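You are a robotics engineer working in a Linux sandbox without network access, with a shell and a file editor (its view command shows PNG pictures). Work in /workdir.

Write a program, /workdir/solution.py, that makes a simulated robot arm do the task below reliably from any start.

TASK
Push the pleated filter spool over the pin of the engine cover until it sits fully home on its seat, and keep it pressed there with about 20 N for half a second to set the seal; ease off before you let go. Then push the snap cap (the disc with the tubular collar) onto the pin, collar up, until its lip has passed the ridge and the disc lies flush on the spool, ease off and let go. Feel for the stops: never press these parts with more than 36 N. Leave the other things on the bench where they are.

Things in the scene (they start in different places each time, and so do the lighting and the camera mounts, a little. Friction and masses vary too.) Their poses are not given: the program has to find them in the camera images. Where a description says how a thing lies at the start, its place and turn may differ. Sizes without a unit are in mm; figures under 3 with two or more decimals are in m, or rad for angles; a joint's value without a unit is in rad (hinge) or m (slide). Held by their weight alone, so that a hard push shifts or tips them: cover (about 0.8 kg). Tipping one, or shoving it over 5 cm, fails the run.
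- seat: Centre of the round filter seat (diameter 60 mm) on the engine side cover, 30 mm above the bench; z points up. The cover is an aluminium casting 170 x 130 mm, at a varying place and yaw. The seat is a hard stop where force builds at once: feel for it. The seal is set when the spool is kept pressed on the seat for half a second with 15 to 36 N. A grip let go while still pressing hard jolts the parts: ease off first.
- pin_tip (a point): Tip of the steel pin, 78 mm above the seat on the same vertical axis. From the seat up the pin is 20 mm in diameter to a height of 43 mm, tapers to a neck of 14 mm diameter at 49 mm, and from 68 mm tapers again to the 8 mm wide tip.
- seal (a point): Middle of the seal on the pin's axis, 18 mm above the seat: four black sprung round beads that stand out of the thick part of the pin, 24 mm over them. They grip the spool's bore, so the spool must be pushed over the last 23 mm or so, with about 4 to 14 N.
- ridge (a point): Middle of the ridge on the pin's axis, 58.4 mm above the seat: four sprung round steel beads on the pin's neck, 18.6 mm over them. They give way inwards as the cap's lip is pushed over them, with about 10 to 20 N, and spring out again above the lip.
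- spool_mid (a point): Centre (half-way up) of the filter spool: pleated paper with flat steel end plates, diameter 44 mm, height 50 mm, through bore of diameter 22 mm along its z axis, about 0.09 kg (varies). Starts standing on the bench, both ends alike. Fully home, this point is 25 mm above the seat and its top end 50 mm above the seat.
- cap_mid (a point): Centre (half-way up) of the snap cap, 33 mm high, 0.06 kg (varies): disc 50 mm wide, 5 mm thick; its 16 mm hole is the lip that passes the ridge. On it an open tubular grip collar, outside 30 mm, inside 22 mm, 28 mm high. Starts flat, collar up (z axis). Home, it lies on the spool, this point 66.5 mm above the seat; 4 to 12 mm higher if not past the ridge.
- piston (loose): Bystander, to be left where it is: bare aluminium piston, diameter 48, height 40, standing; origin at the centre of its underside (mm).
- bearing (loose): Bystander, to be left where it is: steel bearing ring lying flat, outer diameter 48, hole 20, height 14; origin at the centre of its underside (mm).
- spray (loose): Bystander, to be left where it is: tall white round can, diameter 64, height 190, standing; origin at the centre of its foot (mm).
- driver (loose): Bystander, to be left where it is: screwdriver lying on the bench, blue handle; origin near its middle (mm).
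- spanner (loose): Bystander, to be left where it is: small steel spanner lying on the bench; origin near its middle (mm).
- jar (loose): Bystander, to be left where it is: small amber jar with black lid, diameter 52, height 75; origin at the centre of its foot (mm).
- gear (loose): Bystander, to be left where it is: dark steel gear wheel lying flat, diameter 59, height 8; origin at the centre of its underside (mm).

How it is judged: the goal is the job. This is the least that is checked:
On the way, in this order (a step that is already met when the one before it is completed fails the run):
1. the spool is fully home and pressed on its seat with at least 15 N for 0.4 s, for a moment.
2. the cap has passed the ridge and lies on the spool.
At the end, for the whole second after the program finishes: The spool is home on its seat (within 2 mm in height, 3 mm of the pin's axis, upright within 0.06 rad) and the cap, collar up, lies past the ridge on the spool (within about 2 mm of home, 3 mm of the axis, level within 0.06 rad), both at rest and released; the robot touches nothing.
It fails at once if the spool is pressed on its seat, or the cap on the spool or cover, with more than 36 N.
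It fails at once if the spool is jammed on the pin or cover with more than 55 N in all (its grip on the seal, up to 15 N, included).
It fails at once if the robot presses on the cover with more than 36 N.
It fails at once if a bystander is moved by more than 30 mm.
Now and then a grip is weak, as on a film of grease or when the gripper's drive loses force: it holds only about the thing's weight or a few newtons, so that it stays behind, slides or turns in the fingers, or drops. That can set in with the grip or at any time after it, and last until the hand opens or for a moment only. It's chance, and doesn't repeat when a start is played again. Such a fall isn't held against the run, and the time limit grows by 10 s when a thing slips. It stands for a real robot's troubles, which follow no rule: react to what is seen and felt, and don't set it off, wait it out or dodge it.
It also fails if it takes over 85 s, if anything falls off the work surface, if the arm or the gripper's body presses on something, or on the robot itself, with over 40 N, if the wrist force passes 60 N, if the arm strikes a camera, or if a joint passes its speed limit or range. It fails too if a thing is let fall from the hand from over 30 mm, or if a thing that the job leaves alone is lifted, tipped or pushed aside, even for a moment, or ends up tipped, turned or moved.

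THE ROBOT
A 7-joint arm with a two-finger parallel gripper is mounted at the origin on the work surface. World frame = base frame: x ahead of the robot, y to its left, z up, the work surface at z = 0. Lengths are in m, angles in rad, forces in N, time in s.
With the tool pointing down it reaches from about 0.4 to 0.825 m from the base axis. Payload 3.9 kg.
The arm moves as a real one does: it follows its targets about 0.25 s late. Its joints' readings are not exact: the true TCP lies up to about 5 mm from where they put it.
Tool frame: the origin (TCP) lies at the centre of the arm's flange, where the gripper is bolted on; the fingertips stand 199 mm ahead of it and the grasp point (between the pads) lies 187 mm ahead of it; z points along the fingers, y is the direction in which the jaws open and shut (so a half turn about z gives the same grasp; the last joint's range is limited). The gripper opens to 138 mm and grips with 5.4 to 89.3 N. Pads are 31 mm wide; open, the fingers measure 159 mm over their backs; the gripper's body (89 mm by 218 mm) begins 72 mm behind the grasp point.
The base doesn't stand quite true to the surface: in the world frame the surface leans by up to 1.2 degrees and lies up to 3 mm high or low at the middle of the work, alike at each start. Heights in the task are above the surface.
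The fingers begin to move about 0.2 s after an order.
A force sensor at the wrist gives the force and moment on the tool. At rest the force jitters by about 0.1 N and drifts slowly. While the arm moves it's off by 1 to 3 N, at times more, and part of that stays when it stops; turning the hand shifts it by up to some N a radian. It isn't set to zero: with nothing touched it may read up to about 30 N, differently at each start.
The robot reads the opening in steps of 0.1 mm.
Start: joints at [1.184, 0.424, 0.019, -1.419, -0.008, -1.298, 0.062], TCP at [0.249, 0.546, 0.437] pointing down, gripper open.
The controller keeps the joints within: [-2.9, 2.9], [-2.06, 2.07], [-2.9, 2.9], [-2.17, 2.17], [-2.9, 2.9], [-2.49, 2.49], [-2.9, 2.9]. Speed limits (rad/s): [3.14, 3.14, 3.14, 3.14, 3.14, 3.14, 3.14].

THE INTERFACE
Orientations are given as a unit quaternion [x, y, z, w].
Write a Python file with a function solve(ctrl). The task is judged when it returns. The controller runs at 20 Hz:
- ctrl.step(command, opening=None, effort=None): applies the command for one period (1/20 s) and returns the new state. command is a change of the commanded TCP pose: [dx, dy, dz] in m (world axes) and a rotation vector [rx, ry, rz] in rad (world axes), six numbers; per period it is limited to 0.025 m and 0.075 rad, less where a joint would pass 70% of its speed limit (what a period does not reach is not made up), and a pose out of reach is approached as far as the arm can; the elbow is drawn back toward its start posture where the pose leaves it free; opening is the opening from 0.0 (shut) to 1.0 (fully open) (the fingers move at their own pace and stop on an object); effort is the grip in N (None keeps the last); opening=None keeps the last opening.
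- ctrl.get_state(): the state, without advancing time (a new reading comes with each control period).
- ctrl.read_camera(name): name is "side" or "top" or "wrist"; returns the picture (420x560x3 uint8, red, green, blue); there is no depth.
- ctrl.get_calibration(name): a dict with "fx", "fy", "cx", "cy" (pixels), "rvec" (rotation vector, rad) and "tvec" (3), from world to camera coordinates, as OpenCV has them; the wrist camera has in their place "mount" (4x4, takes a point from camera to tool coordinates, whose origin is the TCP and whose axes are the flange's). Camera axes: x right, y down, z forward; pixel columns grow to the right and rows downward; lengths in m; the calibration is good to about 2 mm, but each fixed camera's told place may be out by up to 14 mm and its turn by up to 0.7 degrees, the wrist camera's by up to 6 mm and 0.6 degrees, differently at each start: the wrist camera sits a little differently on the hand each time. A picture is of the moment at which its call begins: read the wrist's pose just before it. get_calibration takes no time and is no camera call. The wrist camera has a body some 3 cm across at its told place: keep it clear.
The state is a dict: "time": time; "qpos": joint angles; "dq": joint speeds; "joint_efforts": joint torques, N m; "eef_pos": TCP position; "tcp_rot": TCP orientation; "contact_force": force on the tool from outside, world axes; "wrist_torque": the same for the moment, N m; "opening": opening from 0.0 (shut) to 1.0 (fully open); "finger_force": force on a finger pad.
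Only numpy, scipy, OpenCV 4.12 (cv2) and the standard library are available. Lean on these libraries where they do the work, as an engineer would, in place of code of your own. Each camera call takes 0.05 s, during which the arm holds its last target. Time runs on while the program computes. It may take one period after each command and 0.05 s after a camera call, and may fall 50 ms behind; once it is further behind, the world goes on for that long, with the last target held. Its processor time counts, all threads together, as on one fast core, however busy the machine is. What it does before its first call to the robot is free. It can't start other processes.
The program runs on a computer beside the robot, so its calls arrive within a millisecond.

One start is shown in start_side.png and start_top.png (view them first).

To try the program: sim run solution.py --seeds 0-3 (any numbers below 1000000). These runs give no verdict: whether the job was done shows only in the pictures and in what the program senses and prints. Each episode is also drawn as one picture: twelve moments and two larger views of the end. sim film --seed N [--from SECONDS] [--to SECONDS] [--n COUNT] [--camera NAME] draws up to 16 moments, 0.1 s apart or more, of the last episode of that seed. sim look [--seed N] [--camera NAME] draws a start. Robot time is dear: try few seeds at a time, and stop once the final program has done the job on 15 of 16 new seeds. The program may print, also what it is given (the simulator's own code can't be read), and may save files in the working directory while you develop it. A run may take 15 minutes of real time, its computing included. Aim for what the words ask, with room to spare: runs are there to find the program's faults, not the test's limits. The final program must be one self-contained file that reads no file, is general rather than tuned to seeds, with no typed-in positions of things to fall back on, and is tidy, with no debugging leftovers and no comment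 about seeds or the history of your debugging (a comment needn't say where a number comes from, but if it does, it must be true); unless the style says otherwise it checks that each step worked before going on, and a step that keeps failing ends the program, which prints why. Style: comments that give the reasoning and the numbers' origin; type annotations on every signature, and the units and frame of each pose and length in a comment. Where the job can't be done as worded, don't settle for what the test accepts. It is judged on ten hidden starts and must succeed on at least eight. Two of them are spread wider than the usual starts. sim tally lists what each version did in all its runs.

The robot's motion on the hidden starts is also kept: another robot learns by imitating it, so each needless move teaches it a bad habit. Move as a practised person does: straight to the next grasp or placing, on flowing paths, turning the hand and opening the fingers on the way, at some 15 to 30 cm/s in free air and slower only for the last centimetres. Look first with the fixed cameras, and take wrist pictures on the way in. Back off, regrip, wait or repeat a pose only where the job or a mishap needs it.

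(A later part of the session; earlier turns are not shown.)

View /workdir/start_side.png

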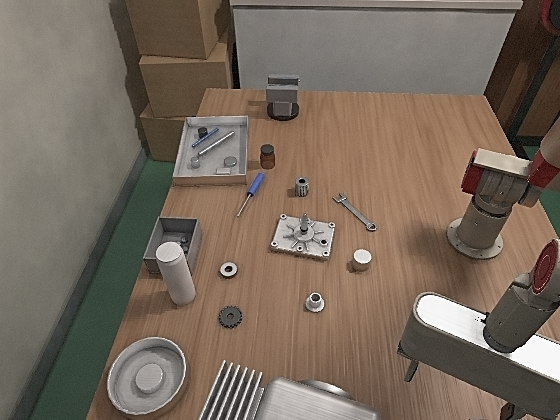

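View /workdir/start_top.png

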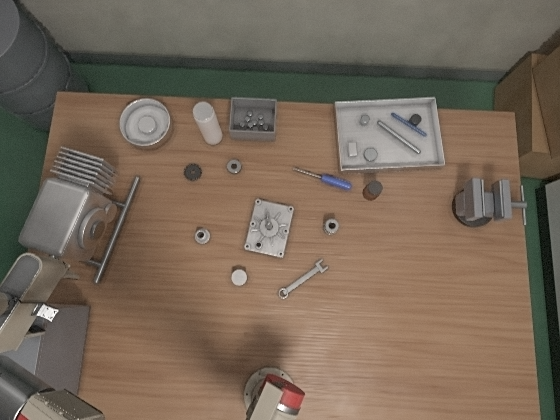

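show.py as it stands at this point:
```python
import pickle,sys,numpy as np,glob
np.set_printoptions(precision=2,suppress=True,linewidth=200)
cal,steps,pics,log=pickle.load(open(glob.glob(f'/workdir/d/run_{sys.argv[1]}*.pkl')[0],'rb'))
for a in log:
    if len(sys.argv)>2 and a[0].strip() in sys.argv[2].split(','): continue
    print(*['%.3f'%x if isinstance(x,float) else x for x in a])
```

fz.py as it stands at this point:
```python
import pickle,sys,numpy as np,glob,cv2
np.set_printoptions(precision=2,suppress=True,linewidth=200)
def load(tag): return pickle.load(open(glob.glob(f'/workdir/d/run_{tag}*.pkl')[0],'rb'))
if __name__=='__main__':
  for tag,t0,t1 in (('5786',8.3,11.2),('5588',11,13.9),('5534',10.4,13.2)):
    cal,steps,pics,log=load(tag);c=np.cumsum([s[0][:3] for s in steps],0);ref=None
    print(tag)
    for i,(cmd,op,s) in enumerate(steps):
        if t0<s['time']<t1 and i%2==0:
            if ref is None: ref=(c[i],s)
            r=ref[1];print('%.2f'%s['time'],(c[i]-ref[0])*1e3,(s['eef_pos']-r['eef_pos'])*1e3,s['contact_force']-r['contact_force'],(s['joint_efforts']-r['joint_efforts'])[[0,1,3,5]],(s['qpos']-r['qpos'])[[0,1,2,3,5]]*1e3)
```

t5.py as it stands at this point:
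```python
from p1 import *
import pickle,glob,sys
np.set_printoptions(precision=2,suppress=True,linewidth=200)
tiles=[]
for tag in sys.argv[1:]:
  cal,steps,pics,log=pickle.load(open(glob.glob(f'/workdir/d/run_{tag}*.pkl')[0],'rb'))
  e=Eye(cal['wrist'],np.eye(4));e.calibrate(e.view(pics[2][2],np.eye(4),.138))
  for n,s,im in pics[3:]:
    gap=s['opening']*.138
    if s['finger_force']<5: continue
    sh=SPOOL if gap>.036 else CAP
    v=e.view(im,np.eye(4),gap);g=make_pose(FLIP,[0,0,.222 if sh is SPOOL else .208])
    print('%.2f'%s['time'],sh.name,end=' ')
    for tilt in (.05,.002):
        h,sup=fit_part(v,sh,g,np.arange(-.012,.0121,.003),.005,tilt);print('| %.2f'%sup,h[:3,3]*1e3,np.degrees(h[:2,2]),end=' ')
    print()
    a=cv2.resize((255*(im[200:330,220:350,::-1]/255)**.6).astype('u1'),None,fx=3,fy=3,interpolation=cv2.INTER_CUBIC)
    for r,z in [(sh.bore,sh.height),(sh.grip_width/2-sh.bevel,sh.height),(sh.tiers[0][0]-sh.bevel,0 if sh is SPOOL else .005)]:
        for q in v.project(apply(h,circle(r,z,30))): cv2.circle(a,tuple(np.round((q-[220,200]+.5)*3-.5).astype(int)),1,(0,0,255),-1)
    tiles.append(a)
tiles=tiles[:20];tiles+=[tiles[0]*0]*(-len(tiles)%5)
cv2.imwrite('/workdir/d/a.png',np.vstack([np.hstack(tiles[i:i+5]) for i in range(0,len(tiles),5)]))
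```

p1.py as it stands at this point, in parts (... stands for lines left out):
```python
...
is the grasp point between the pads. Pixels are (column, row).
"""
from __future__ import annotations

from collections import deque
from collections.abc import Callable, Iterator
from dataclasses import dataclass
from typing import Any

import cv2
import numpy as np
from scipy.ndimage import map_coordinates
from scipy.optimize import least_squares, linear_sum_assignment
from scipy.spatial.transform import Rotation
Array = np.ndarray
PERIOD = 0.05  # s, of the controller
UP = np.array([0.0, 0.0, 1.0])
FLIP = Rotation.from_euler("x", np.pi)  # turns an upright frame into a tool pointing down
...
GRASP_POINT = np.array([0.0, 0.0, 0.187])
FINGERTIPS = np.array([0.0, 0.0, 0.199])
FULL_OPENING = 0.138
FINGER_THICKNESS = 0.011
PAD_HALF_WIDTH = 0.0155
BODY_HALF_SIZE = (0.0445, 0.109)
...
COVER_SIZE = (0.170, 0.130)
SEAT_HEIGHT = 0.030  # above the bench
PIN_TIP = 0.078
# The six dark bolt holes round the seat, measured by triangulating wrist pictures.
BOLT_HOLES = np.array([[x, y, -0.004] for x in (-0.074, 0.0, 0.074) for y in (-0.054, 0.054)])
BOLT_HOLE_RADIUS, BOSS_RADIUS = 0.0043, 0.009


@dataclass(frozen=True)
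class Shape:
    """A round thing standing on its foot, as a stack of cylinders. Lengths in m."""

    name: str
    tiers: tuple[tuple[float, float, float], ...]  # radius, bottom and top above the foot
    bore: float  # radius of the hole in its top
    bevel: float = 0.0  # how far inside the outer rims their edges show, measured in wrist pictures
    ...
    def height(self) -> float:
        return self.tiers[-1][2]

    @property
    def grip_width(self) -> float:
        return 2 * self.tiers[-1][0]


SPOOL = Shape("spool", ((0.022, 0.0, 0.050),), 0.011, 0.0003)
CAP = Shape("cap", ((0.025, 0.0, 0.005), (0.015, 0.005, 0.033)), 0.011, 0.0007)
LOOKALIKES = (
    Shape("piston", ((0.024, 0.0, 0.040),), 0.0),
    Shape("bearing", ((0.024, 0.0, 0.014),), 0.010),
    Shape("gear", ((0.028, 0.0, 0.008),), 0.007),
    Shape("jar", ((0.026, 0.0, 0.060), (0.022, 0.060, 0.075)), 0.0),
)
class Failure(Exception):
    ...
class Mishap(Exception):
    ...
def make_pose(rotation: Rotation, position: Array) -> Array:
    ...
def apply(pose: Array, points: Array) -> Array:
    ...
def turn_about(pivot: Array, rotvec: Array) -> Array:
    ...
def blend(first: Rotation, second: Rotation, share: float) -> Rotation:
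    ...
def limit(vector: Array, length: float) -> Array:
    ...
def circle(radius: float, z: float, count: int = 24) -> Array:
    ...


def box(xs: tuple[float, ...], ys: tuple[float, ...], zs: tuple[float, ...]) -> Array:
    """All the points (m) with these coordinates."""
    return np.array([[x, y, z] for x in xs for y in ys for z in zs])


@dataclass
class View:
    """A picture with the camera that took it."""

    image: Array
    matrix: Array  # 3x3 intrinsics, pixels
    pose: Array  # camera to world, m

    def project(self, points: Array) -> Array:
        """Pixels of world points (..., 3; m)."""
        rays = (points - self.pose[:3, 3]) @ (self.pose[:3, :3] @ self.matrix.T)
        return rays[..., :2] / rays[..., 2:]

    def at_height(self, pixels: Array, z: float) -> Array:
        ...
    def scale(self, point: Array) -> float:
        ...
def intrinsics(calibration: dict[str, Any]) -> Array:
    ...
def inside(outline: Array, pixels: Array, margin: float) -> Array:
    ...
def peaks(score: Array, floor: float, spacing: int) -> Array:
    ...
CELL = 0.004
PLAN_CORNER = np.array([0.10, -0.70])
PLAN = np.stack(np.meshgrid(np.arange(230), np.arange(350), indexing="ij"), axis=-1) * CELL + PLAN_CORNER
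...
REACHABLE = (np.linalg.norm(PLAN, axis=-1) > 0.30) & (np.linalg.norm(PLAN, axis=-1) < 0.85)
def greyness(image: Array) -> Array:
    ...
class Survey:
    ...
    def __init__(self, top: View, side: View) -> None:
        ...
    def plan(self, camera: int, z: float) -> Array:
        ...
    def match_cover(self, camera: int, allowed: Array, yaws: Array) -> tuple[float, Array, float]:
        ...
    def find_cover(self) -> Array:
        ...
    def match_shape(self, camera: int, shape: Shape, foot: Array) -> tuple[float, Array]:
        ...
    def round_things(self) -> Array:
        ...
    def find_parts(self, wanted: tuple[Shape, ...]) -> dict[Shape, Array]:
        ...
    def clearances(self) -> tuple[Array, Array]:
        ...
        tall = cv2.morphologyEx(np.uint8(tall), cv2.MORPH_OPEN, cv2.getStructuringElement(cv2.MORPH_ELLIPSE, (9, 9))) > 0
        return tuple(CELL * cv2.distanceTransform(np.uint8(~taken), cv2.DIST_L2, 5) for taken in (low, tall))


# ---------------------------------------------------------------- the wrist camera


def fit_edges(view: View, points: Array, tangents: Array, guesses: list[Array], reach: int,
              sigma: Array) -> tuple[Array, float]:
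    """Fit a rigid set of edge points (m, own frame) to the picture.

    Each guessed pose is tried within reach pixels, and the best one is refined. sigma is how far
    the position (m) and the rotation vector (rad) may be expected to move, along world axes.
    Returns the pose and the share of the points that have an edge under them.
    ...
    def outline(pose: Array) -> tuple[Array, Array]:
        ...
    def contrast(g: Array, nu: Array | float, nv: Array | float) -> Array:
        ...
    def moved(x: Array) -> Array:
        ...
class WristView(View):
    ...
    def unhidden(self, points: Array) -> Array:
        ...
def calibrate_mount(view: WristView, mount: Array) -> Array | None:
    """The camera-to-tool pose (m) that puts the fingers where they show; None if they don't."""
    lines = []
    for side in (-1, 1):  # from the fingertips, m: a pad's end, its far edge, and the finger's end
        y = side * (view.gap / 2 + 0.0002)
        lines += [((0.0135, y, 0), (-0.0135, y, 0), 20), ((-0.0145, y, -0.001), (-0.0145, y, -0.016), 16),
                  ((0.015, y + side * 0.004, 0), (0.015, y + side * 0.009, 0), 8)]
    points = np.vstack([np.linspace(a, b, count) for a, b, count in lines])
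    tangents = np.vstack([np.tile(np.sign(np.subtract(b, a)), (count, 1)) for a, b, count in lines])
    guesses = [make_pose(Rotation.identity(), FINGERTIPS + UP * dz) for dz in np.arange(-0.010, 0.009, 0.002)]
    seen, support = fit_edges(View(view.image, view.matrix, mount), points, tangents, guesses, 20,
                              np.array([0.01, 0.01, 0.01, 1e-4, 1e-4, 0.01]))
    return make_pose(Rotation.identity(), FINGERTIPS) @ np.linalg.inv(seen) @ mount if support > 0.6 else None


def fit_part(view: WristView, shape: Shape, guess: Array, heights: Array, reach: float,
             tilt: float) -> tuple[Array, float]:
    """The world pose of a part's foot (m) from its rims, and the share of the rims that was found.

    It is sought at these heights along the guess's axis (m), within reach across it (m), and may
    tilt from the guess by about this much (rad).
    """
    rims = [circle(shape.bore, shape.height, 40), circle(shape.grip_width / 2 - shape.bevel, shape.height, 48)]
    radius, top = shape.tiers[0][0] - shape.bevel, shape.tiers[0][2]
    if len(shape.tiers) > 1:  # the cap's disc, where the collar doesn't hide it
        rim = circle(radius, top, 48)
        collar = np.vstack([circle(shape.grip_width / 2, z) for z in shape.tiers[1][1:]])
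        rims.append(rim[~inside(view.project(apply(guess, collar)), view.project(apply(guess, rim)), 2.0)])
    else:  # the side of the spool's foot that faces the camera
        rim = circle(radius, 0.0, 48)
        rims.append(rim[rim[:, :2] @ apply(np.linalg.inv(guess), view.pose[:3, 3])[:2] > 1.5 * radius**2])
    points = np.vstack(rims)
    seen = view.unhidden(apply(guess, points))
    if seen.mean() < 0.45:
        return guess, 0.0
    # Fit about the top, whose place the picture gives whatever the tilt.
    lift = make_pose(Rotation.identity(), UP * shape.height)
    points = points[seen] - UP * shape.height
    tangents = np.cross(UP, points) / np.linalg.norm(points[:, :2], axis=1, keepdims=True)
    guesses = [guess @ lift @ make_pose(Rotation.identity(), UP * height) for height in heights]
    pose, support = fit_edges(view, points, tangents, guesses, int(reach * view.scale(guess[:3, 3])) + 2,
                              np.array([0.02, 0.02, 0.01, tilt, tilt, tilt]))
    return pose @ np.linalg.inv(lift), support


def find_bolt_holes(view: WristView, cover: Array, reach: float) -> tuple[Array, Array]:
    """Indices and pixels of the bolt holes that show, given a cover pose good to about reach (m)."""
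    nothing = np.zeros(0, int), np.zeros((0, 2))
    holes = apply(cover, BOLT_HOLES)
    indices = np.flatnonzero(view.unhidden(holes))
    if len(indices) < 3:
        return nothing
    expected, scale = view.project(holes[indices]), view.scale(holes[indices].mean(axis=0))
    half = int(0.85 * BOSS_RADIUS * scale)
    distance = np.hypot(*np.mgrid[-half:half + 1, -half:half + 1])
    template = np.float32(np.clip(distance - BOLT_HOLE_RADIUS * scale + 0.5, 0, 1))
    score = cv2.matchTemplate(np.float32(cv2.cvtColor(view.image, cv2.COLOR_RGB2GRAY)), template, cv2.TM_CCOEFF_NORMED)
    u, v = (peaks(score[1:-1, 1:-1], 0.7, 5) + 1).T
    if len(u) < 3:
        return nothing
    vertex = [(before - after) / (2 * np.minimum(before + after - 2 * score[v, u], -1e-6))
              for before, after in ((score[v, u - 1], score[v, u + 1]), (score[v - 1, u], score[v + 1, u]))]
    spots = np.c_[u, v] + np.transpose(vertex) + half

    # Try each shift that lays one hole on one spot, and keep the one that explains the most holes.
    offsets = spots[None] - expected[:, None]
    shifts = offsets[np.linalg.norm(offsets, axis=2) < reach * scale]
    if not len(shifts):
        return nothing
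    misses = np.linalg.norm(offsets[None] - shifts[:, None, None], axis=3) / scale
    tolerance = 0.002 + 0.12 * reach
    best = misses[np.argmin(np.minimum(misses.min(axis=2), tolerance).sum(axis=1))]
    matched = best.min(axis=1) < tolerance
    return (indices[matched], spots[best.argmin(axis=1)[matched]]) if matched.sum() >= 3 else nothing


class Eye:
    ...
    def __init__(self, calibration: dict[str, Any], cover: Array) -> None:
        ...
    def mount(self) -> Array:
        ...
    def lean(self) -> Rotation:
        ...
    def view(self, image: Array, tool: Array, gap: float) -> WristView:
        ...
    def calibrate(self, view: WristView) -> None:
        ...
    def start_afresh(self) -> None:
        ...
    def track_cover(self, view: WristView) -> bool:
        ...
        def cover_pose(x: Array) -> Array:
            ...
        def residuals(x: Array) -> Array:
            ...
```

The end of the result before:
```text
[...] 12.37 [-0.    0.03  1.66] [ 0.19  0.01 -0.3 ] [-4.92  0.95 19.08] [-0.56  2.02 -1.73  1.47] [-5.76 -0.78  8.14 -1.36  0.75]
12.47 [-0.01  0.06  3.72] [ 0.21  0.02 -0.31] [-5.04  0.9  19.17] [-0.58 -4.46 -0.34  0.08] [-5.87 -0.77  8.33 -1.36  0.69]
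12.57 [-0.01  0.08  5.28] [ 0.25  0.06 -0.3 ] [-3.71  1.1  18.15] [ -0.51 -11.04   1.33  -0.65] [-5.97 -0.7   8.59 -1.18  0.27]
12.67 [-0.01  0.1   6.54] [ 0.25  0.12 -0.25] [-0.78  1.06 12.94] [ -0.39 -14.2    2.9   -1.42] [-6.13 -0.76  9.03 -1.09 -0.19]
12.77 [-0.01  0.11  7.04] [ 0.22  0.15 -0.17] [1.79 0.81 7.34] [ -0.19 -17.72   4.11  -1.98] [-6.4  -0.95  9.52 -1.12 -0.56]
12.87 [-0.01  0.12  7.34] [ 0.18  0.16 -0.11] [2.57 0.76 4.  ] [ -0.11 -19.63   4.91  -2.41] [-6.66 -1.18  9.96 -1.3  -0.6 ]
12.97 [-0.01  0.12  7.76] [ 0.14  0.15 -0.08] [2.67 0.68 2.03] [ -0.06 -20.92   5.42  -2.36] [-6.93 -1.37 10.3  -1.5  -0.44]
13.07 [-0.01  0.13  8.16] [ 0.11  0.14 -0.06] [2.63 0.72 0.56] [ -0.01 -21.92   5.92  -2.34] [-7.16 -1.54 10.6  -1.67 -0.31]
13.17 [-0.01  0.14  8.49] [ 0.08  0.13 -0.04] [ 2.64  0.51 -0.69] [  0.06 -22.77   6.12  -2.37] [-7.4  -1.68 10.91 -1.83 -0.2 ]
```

```bash
cd /workdir; python3 show.py 5786 pick,carry,inhand | grep -E "^(P|hover) (15\.|16\.[0-5])"; cat > t6.py <<'E'
from p1 import *
from fz import load
import sys
np.set_printoptions(precision=2,suppress=True,linewidth=200)
tag=sys.argv[1]
cal,steps,pics,log=load(tag)
h=[a for a in log if a[0]=='hover'][0]
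V=[View(p[2],intrinsics(cal[p[0]]),np.linalg.inv(make_pose(Rotation.from_rotvec(cal[p[0]]['rvec']),cal[p[0]]['tvec']))) for p in pics[:2]]
c=Survey(*V).find_cover();c[:3,3]=h[3]/1e3
e=Eye(cal['wrist'],c);e.calibrate(e.view(pics[2][2],np.eye(4),.138));A=np.radians(h[4])
for n,s,im in pics[3:]:
    e.angles=e.prior=A.copy();e.spread=np.full(5,1e-5);e.sightings=[];e.cover_error=.02
    if e.track_cover(e.view(im,make_pose(Rotation.from_quat(s['tcp_rot']),s['eef_pos']),s['opening']*.138)):
        print('%.2f'%s['time'],len(e.sightings[-1][1]),e.cover[:3,3]*1e3,'%.2f'%np.degrees(np.arctan2(e.cover[1,0],e.cover[0,0])),s['eef_pos']*1e3,'%.0f'%Rotation.from_quat(s['tcp_rot']).as_euler('ZYX',degrees=True)[0])
if len(sys.argv)>2:
  c=np.cumsum([s[0][:3] for s in steps],0)
  for i,(cmd,op,s) in enumerate(steps):
    if float(sys.argv[2])<s['time']<float(sys.argv[3]): print('%.2f'%s['time'],cmd*1e3,apply(make_pose(Rotation.from_quat(s['tcp_rot']),s['eef_pos']),GRASP_POINT)*1e3,s['contact_force'],'%.1f'%(s['opening']*138),s['dq'])
E
python3 t6.py 5588 13.6 14.8; python3 t6.py 5786 15.8 16.5
```

```text
P 15.767 [  5.91 -11.81 107.22  88.99] [0.36 1.17 0.49] 31.000 [0. 0.] 28.930 34.974
P 15.817 [  3.97  -7.   104.7   85.99] [-0.58  0.52 -0.51] 31.000 [0. 0.] 28.930 34.974
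P 15.867 [  2.66  -3.06 102.88  82.99] [-0.3  -0.04  0.01] 31.000 [0. 0.] 28.930 34.974
P 15.917 [  2.28  -0.55 101.2   79.99] [-0.04  1.33 -0.12] 31.000 [0. 0.] 28.930 34.972
P 15.967 [ 2.16 -0.34 99.   76.99] [ 0.53 -1.56  0.55] 31.000 [0. 0.] 28.930 34.974
P 16.017 [ 1.92 -0.46 95.73 73.99] [ 0.2  -1.18  0.13] 31.000 [0. 0.] 28.930 34.974
P 16.067 [ 1.59 -1.14 92.14 70.99] [-0.02 -0.   -0.62] 31.000 [0. 0.] 28.930 34.973
hover 16.117 4 [569.65  45.15  26.99] [-0.33 -0.69  0.39  0.4  -0.21]
P 16.117 [ 1.21 -1.14 88.6  68.34] [-0.65 -0.06 -0.72] 31.000 [0. 0.] 28.930 34.974
P 16.217 [ 1.26 -4.26 81.4  68.34] [ 0.62 -2.6  -0.51] 31.000 [0. 0.] 28.930 34.975
P 16.267 [ 1.13 -3.19 78.68 66.78] [ 0.8  -1.62 -0.26] 31.000 [0. 0.] 28.930 34.975
P 16.317 [ 1.02 -1.03 75.75 65.99] [ 0.11  0.77 -0.36] 31.000 [0. 0.] 28.930 34.973
P 16.367 [ 0.64  0.04 73.39 65.46] [-0.16  0.73 -0.34] 31.000 [0. 0.] 28.930 34.973
P 16.417 [ 0.53 -0.01 71.66 64.96] [ 0.1   0.41 -0.38] 31.000 [0. 0.] 28.930 34.974
P 16.467 [ 0.56 -0.64 70.09 64.52] [ 0.14 -0.02 -0.6 ] 31.000 [0. 0.] 28.930 34.974
P 16.517 [ 0.5  -0.99 68.8  64.15] [-0.15  0.47 -0.08] 31.000 [0. 0.] 28.930 34.972
P 16.567 [ 0.46 -0.74 67.77 63.79] [-0.02  0.33 -0.1 ] 31.000 [0. 0.] 28.930 34.973
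2.73 5 [574.64 112.63  25.59] -15.95 [413.55  78.36 424.11] 27
3.12 5 [574.93 112.54  25.29] -15.96 [447.06 -12.54 410.42] 18
3.58 3 [575.23 111.88  26.52] -16.02 [ 492.66 -126.88  380.15] 8
6.72 5 [574.94 112.36  25.52] -16.00 [560.97   3.98 361.74] 5
7.08 4 [574.78 112.41  25.51] -16.01 [567.35  75.71 363.33] 5
7.62 3 [574.87 112.46  25.65] -16.03 [576.3  115.72 334.76] 6
8.68 3 [574.99 112.35  25.35] -16.03 [572.37 118.9  293.4 ] 6
9.28 3 [575.17 112.27  25.33] -16.05 [572.57 116.91 262.13] 6
12.78 3 [575.29 112.18  25.44] -16.02 [572.82 116.8  243.47] 6
14.38 3 [571.06 112.47  25.35] -16.02 [570.97 117.17 249.33] 6
14.88 3 [570.79 112.63  25.45] -16.03 [572.23 117.16 296.58] 6
15.28 5 [570.51 112.85  25.37] -16.01 [524.51 163.74 354.37] 5
15.57 5 [570.54 113.07  25.59] -16.01 [470.96 208.81 338.69] 4
15.88 4 [570.74 113.14  25.41] -15.97 [444.23 232.82 288.98] 3
17.62 4 [570.77 113.07  25.33] -15.97 [450.58 220.43 271.64] 4
17.93 5 [570.62 112.99  25.53] -16.01 [488.06 191.32 324.28] 5
18.27 4 [570.58 112.81  25.57] -16.01 [538.54 142.78 345.83] 6
18.82 5 [570.8  112.54  25.62] -16.00 [570.22 119.81 319.94] 6
19.43 4 [570.92 112.58  25.63] -16.01 [568.1  118.17 297.37] 6
22.18 3 [570.97 112.6   25.4 ] -16.07 [567.97 117.83 283.44] 6
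24.77 3 [567.06 112.68  25.53] -16.02 [568.78 117.99 348.23] 6
13.62 [-0.    0.    0.26  0.    0.    0.  ] [574.15 112.89  56.69] [  2.03 -13.96   4.65] 43.5 [-0. -0.  0. -0.  0.  0.  0.]
13.68 [-0.    0.    0.24  0.    0.    0.  ] [574.15 112.9   56.7 ] [  1.92 -14.09   3.77] 43.5 [-0. -0.  0. -0.  0.  0.  0.]
13.72 [-0.    0.    0.23  0.    0.    0.  ] [574.14 112.9   56.72] [  1.93 -14.04   2.86] 43.5 [-0. -0.  0. -0. -0.  0.  0.]
13.78 [-0.   0.   0.2  0.   0.   0. ] [574.14 112.9   56.73] [  2.   -14.06   2.09] 43.5 [-0.   -0.    0.   -0.   -0.    0.01 -0.  ]
13.82 [-0.    0.    0.18  0.    0.    0.  ] [574.14 112.9   56.75] [  2.02 -14.12   1.26] 43.5 [-0. -0.  0.  0.  0. -0.  0.]
13.88 [-0.    0.    0.16  0.    0.    0.  ] [574.13 112.9   56.75] [  2.21 -14.21   0.63] 43.5 [-0. -0.  0. -0.  0. -0. -0.]
13.93 [-0.    0.    0.15  0.    0.    0.  ] [574.12 112.9   56.77] [  2.37 -14.05  -0.2 ] 43.5 [-0. -0.  0.  0. -0. -0. -0.]
13.97 [-0.    0.    0.12  0.    0.    0.  ] [574.1  112.89  56.78] [  2.74 -14.17  -0.75] 43.5 [-0. -0. -0. -0. -0. -0. -0.]
14.03 [-0.    0.    0.11  0.    0.    0.  ] [574.08 112.9   56.8 ] [  3.2  -14.2   -1.97] 43.5 [-0.   -0.    0.    0.    0.   -0.01 -0.  ]
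14.07 [-0.    0.    0.04  0.    0.    0.  ] [573.79 112.92  56.86] [  4.44 -13.59  -5.29] 43.5 [-0.   -0.01  0.01 -0.01  0.01 -0.04  0.  ]
14.12 [0. 0. 0. 0. 0. 0.] [572.3  113.08  56.9 ] [  2.91 -13.14  -8.43] 43.5 [ 0.01 -0.01  0.01 -0.02  0.01 -0.09 -0.  ]
14.18 [0. 0. 0. 0. 0. 0.] [570.49 113.12  56.97] [  1.56 -12.56 -10.16] 43.5 [-0.   -0.01  0.01 -0.01 -0.   -0.08  0.  ]
14.22 [0. 0. 0. 0. 0. 0.] [569.8  112.91  57.47] [  1.12 -12.98 -10.85] 43.5 [-0.   -0.02 -0.    0.   -0.   -0.03  0.  ]
14.28 [0. 0. 0. 0. 0. 0.] [569.69 112.81  58.32] [  0.9  -13.39 -10.92] 43.5 [ 0.   -0.03  0.    0.   -0.   -0.02 -0.  ]
14.32 [0. 0. 0. 0. 0. 0.] [569.73 112.82  60.37] [  0.29 -12.77  -5.4 ] 49.3 [ 0.   -0.06 -0.    0.05 -0.   -0.08  0.  ]
14.38 [0.   0.   1.75 0.   0.   0.  ] [570.77 113.03  62.38] [  0.4  -13.23  -4.84] 60.2 [ 0.   -0.03  0.    0.03 -0.    0.02 -0.  ]
14.47 [ 0.44 -0.01  8.93  0.    0.    0.  ] [573.2  113.79  64.07] [  0.61 -12.31  -6.35] 68.8 [ 0.   -0.02  0.    0.02 -0.    0.02 -0.  ]
14.53 [ 0.05 -0.04  7.05  0.    0.    0.  ] [573.97 113.94  65.  ] [  0.81 -12.71  -6.61] 69.6 [-0.   -0.03  0.    0.02  0.   -0.02 -0.  ]
14.57 [ 0.01 -0.03  8.81  0.    0.    0.  ] [574.25 113.93  66.85] [  0.87 -12.25  -7.22] 64.0 [-0.   -0.07 -0.    0.05 -0.   -0.12  0.  ]
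14.62 [ 0.   -0.01 10.55  0.    0.    0.  ] [574.2  113.74  70.4 ] [  1.2  -12.53  -6.58] 58.8 [-0.01 -0.11  0.    0.08  0.   -0.19 -0.  ]
14.68 [-0.11  0.09 12.28  0.   -0.   -0.04] [574.29 113.63  75.44] [  1.75 -12.9   -6.83] 57.0 [-0.01 -0.14  0.    0.11  0.   -0.25 -0.  ]
14.72 [-2.01  1.71 12.71  0.   -0.01 -0.6 ] [574.46 113.46  81.98] [  0.78 -13.14  -6.7 ] 56.3 [-0.01 -0.18  0.    0.14 -0.01 -0.32  0.  ]
14.78 [-4.49  3.83 11.55  0.   -0.02 -1.28] [574.66 113.25  90.05] [  2.21 -13.24  -7.25] 56.1 [-0.   -0.21 -0.    0.16 -0.01 -0.36 -0.  ]
4.82 4 [569.83  41.91  26.51] -4.95 [544.66 144.34 360.72] 21
5.17 4 [569.84  41.89  26.75] -4.90 [560.23  78.44 366.7 ] 15
5.67 5 [569.91  42.1   27.04] -4.83 [566.82  44.14 339.13] 14
6.37 4 [569.88  41.59  27.01] -4.86 [566.34  44.58 298.71] 14
7.02 3 [569.78  41.2   26.46] -4.85 [566.53  43.75 264.27] 14
10.07 3 [570.37  41.47  26.71] -4.88 [566.96  43.61 246.03] 14
11.62 3 [569.03  45.02  26.98] -5.07 [563.83  43.84 257.92] 14
12.07 5 [569.49  45.06  27.8 ] -5.10 [577.12  27.17 331.4 ] 12
12.47 3 [569.72  44.85  27.46] -5.17 [604.75 -67.09 357.69] 0
15.57 3 [569.29  46.38  27.05] -5.04 [577.74   9.38 348.39] -2
16.12 4 [569.51  45.57  26.63] -5.13 [565.49  46.6  321.49] -1
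16.72 4 [569.47  45.43  26.92] -5.10 [565.7   47.29 298.51] -1
19.27 4 [569.44  45.29  26.9 ] -5.10 [565.75  47.74 285.55] -1
21.92 4 [565.02  43.08  27.29] -5.09 [566.2   47.29 350.22] -1
15.82 [-0.09  0.93 -3.06  0.    0.04 -0.  ] [570.98  39.82 150.77] [ -1.29  -4.35 -20.06] 28.9 [ 0.16 -0.    0.   -0.13 -0.    0.14  0.1 ]
15.87 [ 0.05 -0.14 -3.06 -0.    0.   -0.  ] [570.    43.84 148.92] [ -1.24  -4.84 -19.57] 28.9 [ 0.12 -0.    0.02 -0.1  -0.01  0.15  0.08]
15.92 [ 0.05 -0.18 -3.09  0.    0.    0.  ] [569.8   46.35 147.22] [ -0.8   -3.21 -19.77] 28.9 [ 0.05  0.01 -0.01 -0.09 -0.01  0.14  0.06]
15.97 [ 0.04 -0.2  -3.12  0.    0.    0.  ] [569.69  46.57 145.02] [ -0.39  -6.11 -18.97] 28.9 [ 0.    0.05  0.   -0.08 -0.01  0.14  0.03]
16.02 [ 0.03 -0.17 -3.15  0.    0.    0.  ] [569.5   46.46 141.75] [ -0.55  -5.83 -19.45] 28.9 [-0.01  0.08  0.   -0.08 -0.    0.14  0.02]
16.07 [ 0.03 -0.12 -3.14  0.    0.    0.  ] [569.17  45.8  138.15] [ -0.72  -4.68 -20.21] 28.9 [-0.03  0.08 -0.   -0.08 -0.    0.13  0.01]
16.12 [ 0.03 -0.07 -3.12  0.    0.    0.  ] [569.14  44.64 134.54] [ -1.49  -4.69 -20.4 ] 28.9 [-0.05  0.09  0.   -0.07  0.    0.14  0.01]
16.22 [ 0.17 -1.06 -2.82 -0.66 -0.73 -0.  ] [569.05  41.53 127.35] [ -0.48  -7.84 -20.33] 28.9 [ 0.01  0.08 -0.   -0.07 -0.02  0.11  0.02]
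16.27 [-0.02  0.16 -0.06  0.    0.    0.  ] [569.05  42.58 124.63] [ -0.06  -7.24 -20.1 ] 28.9 [ 0.02  0.06  0.06 -0.05 -0.01  0.12 -0.01]
16.32 [-0.01  0.14 -1.61  0.   -0.    0.  ] [569.16  44.7  121.69] [ -0.53  -4.8  -20.21] 28.9 [ 0.06  0.07 -0.   -0.06 -0.01  0.13  0.02]
16.37 [ 0.01 -0.   -0.8   0.   -0.    0.  ] [568.93  45.79 119.32] [ -0.8   -4.82 -20.19] 28.9 [ 0.04  0.05 -0.02 -0.04 -0.    0.07  0.01]
16.42 [ 0.01 -0.   -0.53  0.   -0.    0.  ] [568.83  45.75 117.59] [ -0.58  -5.16 -20.23] 28.9 [ 0.01  0.04 -0.03 -0.03 -0.01  0.07 -0.03]
16.47 [ 0.01 -0.   -0.5   0.   -0.    0.  ] [568.84  45.12 116.03] [ -0.57  -5.59 -20.45] 28.9 [-0.01  0.04 -0.02 -0.03  0.    0.06 -0.01]
```

```bash
cd /workdir; python3 - <<'E'
s=open('p1.py').read()
a=s.index('def fit_edges(');b=s.index('@dataclass\nclass WristView')
s=s[:a]+'''def contrast(gradient: Array, nu: Array | float, nv: Array | float) -> Array:
    """The change in colour (grey levels a pixel) along the direction (nu, nv) in the picture."""
    return np.hypot(gradient[..., 0] * nu + gradient[..., 2] * nv, gradient[..., 1] * nu + gradient[..., 3] * nv)


@dataclass
class Edges:
    """Points on the edges of a rigid thing, with the edges' directions. In m, in its own frame."""

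    points: Array
    tangents: Array

    def only(self, keep: Array) -> Edges:
        return Edges(self.points[keep], self.tangents[keep])

    def outline(self, view: View, pose: Array) -> tuple[Array, Array]:
        """Their pixels and normals in the picture, for the thing at this world pose (m)."""
        pixels = view.project(apply(pose, self.points))
        along = view.project(apply(pose, self.points + 1e-4 * self.tangents)) - pixels
        return pixels, along[:, ::-1] * (1, -1) / np.linalg.norm(along, axis=1, keepdims=True)


def find_crests(view: View, pixels: Array, normals: Array, width: float) -> tuple[Array, Array]:
    """How far along each normal, within width pixels, an edge lies, and its contrast (0 for none)."""
    offsets = np.linspace(-width, width, 17)
    samples = np.float32(pixels[:, None] + normals[:, None] * offsets[:, None])
    profile = contrast(cv2.remap(view.gradient, samples, None, cv2.INTER_CUBIC), normals[:, :1], normals[:, 1:])
    top = profile.max(axis=1)
    crest = np.maximum(profile - 0.8 * top[:, None], 1e-9)
    return crest @ offsets / crest.sum(axis=1), top * (top > np.maximum(3.0, profile[:, [0, -1]].max(axis=1)))


def fit_edges(view: View, edges: Edges, guesses: list[Array], reach: int, sigma: Array,
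              tolerance: float = 0.8) -> tuple[Array, float]:
    """The world pose (m) that lays the edges on the picture, and the share that then has support.

    Each guessed pose is tried within reach pixels, and the best one is refined. sigma is how far
    the position (m) and the rotation vector (rad) may be expected to move, along world axes.
    tolerance is how far (pixels) the picture's edges may stray from the modelled ones.
    """
    # Search: each point votes where an edge runs its way. Votes level off from a contrast of
    # 10 grey levels a pixel, so that a few bright edges don't outvote a whole faint outline.
    outlines = [edges.outline(view, guess) for guess in guesses]
    corners = np.round([pixels for pixels, _ in outlines]).astype(int) - reach
    first, span = corners.min(axis=(0, 1)), 2 * reach + 1
    size = tuple(corners.max(axis=(0, 1)) - first + span)
    patch = cv2.warpAffine(view.gradient, np.c_[np.eye(2), -first], size, flags=cv2.INTER_NEAREST)
    across = [contrast(patch, float(np.cos(a)), float(np.sin(a))) for a in np.arange(8) * np.pi / 8]
    maps = [np.maximum(across[i] - across[i - 4], 0) / (across[i] + 10) for i in range(8)]
    results = []
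    for (_, normals), corner in zip(outlines, corners - first):
        bins = np.round(np.arctan2(normals[:, 1], normals[:, 0]) * 8 / np.pi).astype(int) % 8
        results.append(cv2.minMaxLoc(sum(maps[b][v:v + span, u:u + span] for b, (u, v) in zip(bins, corner))))
    best = int(np.argmax([result[1] for result in results]))
    start = guesses[best]
    shift = view.pose[:3, :2] @ (np.array(results[best][3]) - reach) / view.scale(start[:3, 3])

    def moved(x: Array) -> Array:
        return make_pose(Rotation.from_rotvec(x[3:]) * Rotation.from_matrix(start[:3, :3]), start[:3, 3] + x[:3])

    # Refine: reweighted Gauss-Newton steps, each point being taken as good to half a pixel.
    x = np.r_[shift, 0.0, 0.0, 0.0]
    for width in tolerance * np.array([3.0, 2.5, 2.0, 2.0]):
        pose = moved(x)
        pixels, normals = edges.outline(view, pose)
        error, strength = find_crests(view, pixels, normals, width)
        weight = strength / (strength + 8) / (1 + (error / (0.4 * width)) ** 2) / 0.5**2
        world = apply(pose, edges.points)
        slope = np.stack([np.sum((view.project(world + 1e-5 * axis) - pixels) * normals, axis=1) / 1e-5
                          for axis in np.eye(3)], axis=1)
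        slope = np.hstack([slope, np.cross(world - pose[:3, 3], slope)])
        x += np.linalg.solve(slope.T * weight @ slope + np.diag(sigma**-2), slope.T @ (weight * error) - x / sigma**2)
    return moved(x), float(np.mean((strength > 0) & (np.abs(error) < tolerance)))


'''+s[b:]
s=s.replace('''    def project(self, points: Array)''','''    @cached_property
    def gradient(self) -> Array:
        """Slopes of brightness and of red minus blue along the columns, then along the rows."""
        smooth = cv2.GaussianBlur(self.image, (0, 0), 0.7).astype(np.float32)
        planes = cv2.transform(smooth, np.float32([[1 / 3, 1 / 3, 1 / 3], [1, 0, -1]]))
        return np.dstack([cv2.Sobel(planes, cv2.CV_32F, *order, scale=1 / 8) for order in ((1, 0), (0, 1))])

    def project(self, points: Array)''')
s=s.replace("from typing","from functools import cached_property\nfrom typing")
s=s.replace("mount), points, tangents, guesses, 20,","mount), Edges(points, tangents), guesses, 20,")
a=s.index('def fit_part(');b=s.index('def find_bolt_holes')
s=s[:a]+'''def raised(pose: Array, height: float) -> Array:
    """The pose moved by a height (m) along its own z axis."""
    return pose @ make_pose(Rotation.identity(), UP * height)


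def rims_of(view: View, shape: Shape, pose: Array) -> Edges:
    """The rims that a part shows the camera, about its foot, when that is at this world pose (m)."""
    rims = [circle(shape.bore, shape.height, 40), circle(shape.grip_width / 2 - shape.bevel, shape.height, 48)]
    radius, top = shape.tiers[0][0] - shape.bevel, shape.tiers[0][2]
    if len(shape.tiers) > 1:  # the cap's disc, where the collar doesn't hide it
        rim = circle(radius, top, 64)
        collar = np.vstack([circle(shape.grip_width / 2, z) for z in shape.tiers[1][1:]])
        rims.append(rim[~inside(view.project(apply(pose, collar)), view.project(apply(pose, rim)), 2.0)])
    else:  # the side of the spool's foot that faces the camera
        rim = circle(radius, 0.0, 48)
        rims.append(rim[rim[:, :2] @ apply(np.linalg.inv(pose), view.pose[:3, 3])[:2] > 1.5 * radius**2])
    points = np.vstack(rims)
    return Edges(points, np.cross(UP, points) / np.linalg.norm(points[:, :2], axis=1, keepdims=True))


def fit_part(view: WristView, shape: Shape, guess: Array, rise: float, reach: float, tilt: float,
             learnt: Edges | None = None) -> tuple[Array, float]:
    """The world pose of a part's foot (m) from its rims, and the share of them that has support.

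    It is sought within rise along the guess's axis and within reach across it (m), and may tilt
    from the guess by about so much (rad). The rims are the drawn ones, unless learnt ones are given.
    """
    rims = learnt or rims_of(view, shape, guess)
    seen = view.unhidden(apply(guess, rims.points))
    if seen.mean() < 0.45:
        return guess, 0.0
    scale = view.scale(apply(guess, UP * shape.height))
    # Heights are tried in steps that change the rims' radius by about a pixel.
    steps = int(np.ceil(rise * scale**2 * 0.025 / view.matrix[0, 0]))
    # The fit is made about the top, whose place the picture gives whatever the tilt.
    guesses = [raised(guess, shape.height + height) for height in np.linspace(-rise, rise, 2 * steps + 1)]
    about_top = Edges(rims.points - UP * shape.height, rims.tangents).only(seen)
    tolerance = 0.8 if learnt else max(0.8, 0.0006 * scale)  # the real rims have facets
    pose, support = fit_edges(view, about_top, guesses, int(reach * scale) + 2,
                              np.array([0.02, 0.02, 0.01, tilt, tilt, tilt]), tolerance)
    return raised(pose, -shape.height), support


def learn_rims(view: WristView, shape: Shape, pose: Array) -> Edges | None:
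    """The rims just as they show on a part known to be at this world pose (m); None if they don't.

    Facets and bevels bias the drawn rims' fit by up to 3 mm in close-up. Learnt ones have no bias.
    """
    fitted, support = fit_part(view, shape, pose, 0.004, 0.003, 0.01)
    if support < 0.45:
        return None
    rims = rims_of(view, shape, fitted)
    world = apply(fitted, rims.points)
    pixels, normals = rims.outline(view, fitted)
    error, strength = find_crests(view, pixels, normals, 2.0)
    world += (normals * error[:, None]) @ view.pose[:3, :2].T / view.scale(world.mean(axis=0))
    # Slide each point along its line of sight to the range at which the known pose has it.
    eye = view.pose[:3, 3]
    ranges = np.linalg.norm(apply(pose, rims.points) - eye, axis=1) / np.linalg.norm(world - eye, axis=1)
    points = apply(np.linalg.inv(pose), eye + (world - eye) * ranges[:, None])
    return Edges(points, rims.tangents).only((strength > 4) & view.unhidden(world))


'''+s[b:]
s=s.replace("0.011, 0.0003)","0.011, 0.00045)")
open('p1.py','w').write(s)
E
cat > t5.py <<'E'
from p1 import *
from fz import load
import sys,time
cv2.setNumThreads(1)
for tag in sys.argv[1:]:
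  cal,steps,pics,log=load(tag);print(tag)
  e=Eye(cal['wrist'],np.eye(4));e.calibrate(e.view(pics[2][2],np.eye(4),.138));cur=None
  for n,s,im in pics[3:]:
    gap=s['opening']*.138
    if s['finger_force']<5: cur=None;continue
    sh=SPOOL if gap>.036 else CAP
    v=e.view(im,np.eye(4),gap);g=make_pose(FLIP,[0,0,.220 if sh is SPOOL else .209])
    if cur is None: cur=learn_rims(v,sh,g);print('learn',len(cur.points),'%.2f'%fit_part(v,sh,g,.004,.003,.01)[1])
    print('%.2f'%s['time'],sh.name,end=' ')
    t0=time.process_time()
    h,sup=fit_part(v,sh,g,.003,.002,.03,cur);print('| %.2f'%sup,(h-g)[:3,3]*1e3,np.degrees(h[:2,2]),end=' ')
    h,sup=fit_part(v,sh,g,.024,.004,.1,cur);print('| %.2f'%sup,(h-g)[:3,3]*1e3,end=' ')
    h,sup=fit_part(v,sh,raised(g,.012),.003,.002,.03,cur);print('| off %.2f'%sup,'%.3f'%(time.process_time()-t0))
E
python3 t5.py 575 5588 5786 5534
```

```text
575
learn 85 0.85
4.85 spool | 1.00 [-0.05  0.04  0.07] [ 0.01 -0.04] | 1.00 [-0.05  0.03  0.07] | off 0.61 0.013
5.20 spool | 0.95 [0.09 0.05 0.06] [-0.14 -0.06] | 0.95 [0.1  0.04 0.05] | off 0.90 0.021
5.55 spool | 0.88 [ 0.71  0.13 -0.23] [-0.67 -0.18] | 0.87 [ 0.75  0.19 -0.25] | off 0.87 0.021
5.90 spool | 0.79 [ 0.49 -0.01 -0.05] [-0.49  0.03] | 0.79 [ 0.5  -0.   -0.06] | off 0.34 0.021
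6.30 spool | 0.75 [0.27 0.85 0.01] [-0.32 -1.  ] | 0.75 [0.27 0.89 0.  ] | off 0.49 0.022
6.90 spool | 0.69 [ 0.19 -0.28 -0.11] [-0.19  0.37] | 0.69 [ 0.19 -0.3  -0.09] | off 0.49 0.021
7.70 spool | 0.71 [ 0.13 -0.66  0.28] [-0.37  0.87] | 0.73 [ 0.14 -0.58  0.28] | off 0.49 0.020
8.75 spool | 0.75 [-0.07 -0.24  0.46] [-0.22  0.39] | 0.75 [-0.06 -0.26  0.46] | off 0.44 0.023
learn 97 0.84
19.45 cap | 0.99 [-0.01 -0.03  0.06] [-0.02  0.04] | 0.99 [-0.01 -0.02  0.06] | off 0.75 0.014
19.80 cap | 0.97 [ 0.32  0.46 -0.32] [-0.31 -0.84] | 0.96 [ 0.33  0.5  -0.32] | off 0.94 0.021
20.40 cap | 0.88 [ 0.12  0.3  -0.7 ] [ 0.26 -0.62] | 0.88 [ 0.14  0.37 -0.72] | off 0.86 0.021
20.75 cap | 0.82 [ 0.9   0.3  -1.69] [-0.27 -0.72] | 0.84 [ 0.89  0.35 -1.67] | off 0.79 0.021
21.15 cap | 0.80 [ 1.77 -0.05 -2.03] [-1.49 -0.16] | 0.79 [ 1.77 -0.04 -1.93] | off 0.86 0.021
21.70 cap | 0.82 [ 0.44 -0.21 -0.79] [-0.18  0.19] | 0.84 [ 0.44 -0.2  -0.74] | off 0.74 0.022
22.40 cap | 0.75 [ 0.29 -0.14 -0.99] [0.13 0.09] | 0.75 [ 0.25 -0.1  -0.95] | off 0.72 0.021
5588
learn 87 0.93
5.12 spool | 0.99 [-0. -0. -0.] [0.01 0.01] | 0.99 [-0.01 -0.   -0.  ] | off 0.97 0.014
5.53 spool | 0.99 [-0.01  0.17  0.06] [ 0.  -0.2] | 0.99 [-0.01  0.17  0.06] | off 1.00 0.018
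5.83 spool | 0.90 [-0.11  0.07  0.06] [ 0.11 -0.09] | 0.91 [-0.1   0.07  0.06] | off 0.88 0.018
6.72 spool | 0.90 [ 1.23 -0.01 -0.55] [-1.09 -0.  ] | 0.91 [ 1.24  0.03 -0.55] | off 0.90 0.018
7.08 spool | 0.93 [ 1.02 -0.31 -0.45] [-0.92  0.37] | 0.93 [ 1.04 -0.31 -0.45] | off 0.76 0.018
7.62 spool | 0.89 [ 1.    0.15 -0.42] [-0.99 -0.11] | 0.86 [ 1.    0.17 -0.42] | off 0.81 0.018
8.68 spool | 0.91 [ 0.83  0.13 -0.38] [-0.81 -0.08] | 0.90 [ 0.84  0.15 -0.38] | off 0.94 0.018
9.28 spool | 0.93 [ 0.58 -0.35 -0.34] [-0.56  0.48] | 0.93 [ 0.56 -0.36 -0.33] | off 0.96 0.019
12.78 spool | 0.75 [-0.26  0.01 -0.72] [0.57 0.08] | 0.77 [-0.27  0.01 -0.69] | off 0.91 0.017
learn 98 0.73
16.93 cap | 1.00 [-0.    0.03  0.02] [-0.01 -0.07] | 1.00 [-0.    0.03  0.02] | off 0.80 0.014
17.32 cap | 0.94 [ 0.05  0.31 -0.01] [-0.14 -0.59] | 0.94 [ 0.05  0.31 -0.01] | off 0.95 0.018
17.62 cap | 0.94 [ 1.84 -0.38 -1.55] [-2.07  0.54] | 0.95 [ 1.86 -0.4  -1.54] | off 0.93 0.017
17.93 cap | 0.93 [ 1.55 -0.39 -1.14] [-1.85  0.53] | 0.92 [ 1.56 -0.4  -1.1 ] | off 0.87 0.018
18.27 cap | 0.92 [ 1.72 -0.36 -1.01] [-2.26  0.5 ] | 0.92 [ 1.74 -0.38 -1.  ] | off 0.83 0.018
18.82 cap | 0.79 [ 1.65 -0.36 -2.04] [-1.52  0.48] | 0.80 [ 1.69 -0.38 -2.04] | off 0.75 0.017
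19.43 cap | 0.74 [ 1.23 -0.45 -1.15] [-1.3   0.55] | 0.76 [ 1.29 -0.5  -1.16] | off 0.76 0.018
22.18 cap | 0.78 [ 0.73 -0.29 -0.9 ] [-0.6   0.35] | 0.79 [ 0.88 -0.37 -0.99] | off 0.75 0.018
5786
learn 80 0.90
3.47 spool | 1.00 [ 0.01 -0.01  0.02] [-0.04  0.02] | 1.00 [ 0.01 -0.01  0.03] | off 1.00 0.013
3.87 spool | 0.97 [ 0.08 -0.03 -0.  ] [-0.08  0.07] | 0.97 [ 0.07 -0.03  0.  ] | off 0.97 0.017
4.17 spool | 0.91 [0.03 0.08 0.02] [ 0.02 -0.05] | 0.91 [0.03 0.08 0.02] | off 0.90 0.017
4.82 spool | 0.78 [-0.13  1.14  0.85] [ 0.06 -1.18] | 0.79 [-0.12  1.18  0.82] | off 0.83 0.017
5.17 spool | 0.74 [-0.1   1.2   0.74] [ 0.2  -1.29] | 0.74 [-0.12  1.26  0.76] | off 0.79 0.018
5.67 spool | 0.66 [-0.63  0.42  1.16] [ 0.78 -0.37] | 0.70 [-0.3   0.99  1.08] | off 0.65 0.017
6.37 spool | 0.80 [-0.23  0.74  0.49] [ 0.17 -0.78] | 0.81 [-0.22  0.91  0.51] | off 0.75 0.017
7.02 spool | 0.72 [-0.72  0.3   0.34] [ 0.85 -0.28] | 0.74 [-0.69  0.32  0.32] | off 0.78 0.017
10.07 spool | 0.68 [-0.43  0.17 -0.44] [ 0.63 -0.09] | 0.68 [-0.41  0.19 -0.48] | off 0.76 0.017
learn 94 0.86
14.02 cap | 0.99 [ 0.01 -0.01 -0.08] [0.03 0.  ] | 0.99 [ 0.01 -0.   -0.07] | off 1.00 0.013
14.42 cap | 0.95 [ 0.41  0.41 -0.16] [-0.52 -0.65] | 0.96 [ 0.44  0.45 -0.18] | off 0.96 0.017
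14.72 cap | 0.91 [ 0.36  0.6  -0.23] [-0.35 -0.98] | 0.91 [ 0.37  0.65 -0.23] | off 0.91 0.017
15.22 cap | 0.87 [ 0.52  0.6  -0.44] [-0.43 -1.15] | 0.88 [ 0.52  0.67 -0.43] | off 0.93 0.018
15.57 cap | 0.78 [ 0.02 -0.42 -0.25] [0.19 0.63] | 0.78 [ 0.02 -0.45 -0.26] | off 0.74 0.018
16.12 cap | 0.72 [-0.32 -0.69  0.07] [0.67 1.1 ] | 0.70 [-0.33 -0.73  0.04] | off 0.47 0.018
16.72 cap | 0.74 [-0.21 -0.18  0.06] [0.62 0.24] | 0.74 [-0.26  0.01  0.1 ] | off 0.63 0.018
19.27 cap | 0.74 [-0.61  0.82  0.41] [ 1.16 -1.52] | 0.74 [-0.63  0.96  0.38] | off 0.68 0.018
5534
learn 77 0.90
5.07 spool | 1.00 [ 0.03 -0.01  0.03] [-0.04  0.01] | 1.00 [ 0.03 -0.01  0.02] | off 1.00 0.014
5.47 spool | 0.96 [ 0.1   0.06 -0.02] [-0.1  -0.11] | 0.96 [ 0.1   0.06 -0.02] | off 0.95 0.018
5.77 spool | 0.95 [ 0.1   0.06 -0.07] [-0.02 -0.09] | 0.95 [ 0.1   0.06 -0.1 ] | off 0.94 0.018
6.47 spool | 0.96 [ 0.09 -0.05 -0.09] [0.06 0.05] | 0.96 [ 0.09 -0.06 -0.11] | off 0.95 0.017
6.82 spool | 0.91 [ 0.31 -0.04 -0.26] [-0.16  0.07] | 0.91 [ 0.31 -0.05 -0.26] | off 0.89 0.018
7.37 spool | 0.88 [0.08 0.88 0.16] [-0.11 -0.94] | 0.87 [0.03 0.95 0.18] | off 0.86 0.019
8.32 spool | 0.86 [-0.2   0.9   0.06] [ 0.17 -0.99] | 0.86 [-0.2   1.    0.07] | off 0.86 0.017
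8.97 spool | 0.86 [-0.23  0.14  0.06] [ 0.23 -0.12] | 0.87 [-0.22  0.13  0.01] | off 0.89 0.018
12.17 spool | 0.75 [-0.59  0.68 -0.39] [ 0.92 -0.69] | 0.75 [-0.59  0.72 -0.43] | off 0.87 0.017
learn 96 0.80
16.57 cap | 1.00 [-0.01 -0.    0.02] [-0. -0.] | 1.00 [-0.01 -0.    0.02] | off 1.00 0.013
16.97 cap | 1.00 [ 0.07 -0.02 -0.05] [-0.14  0.02] | 1.00 [ 0.07 -0.02 -0.04] | off 1.00 0.017
17.27 cap | 0.95 [-0.11 -0.05  0.07] [ 0.34 -0.06] | 0.95 [-0.11 -0.05  0.07] | off 0.93 0.017
```

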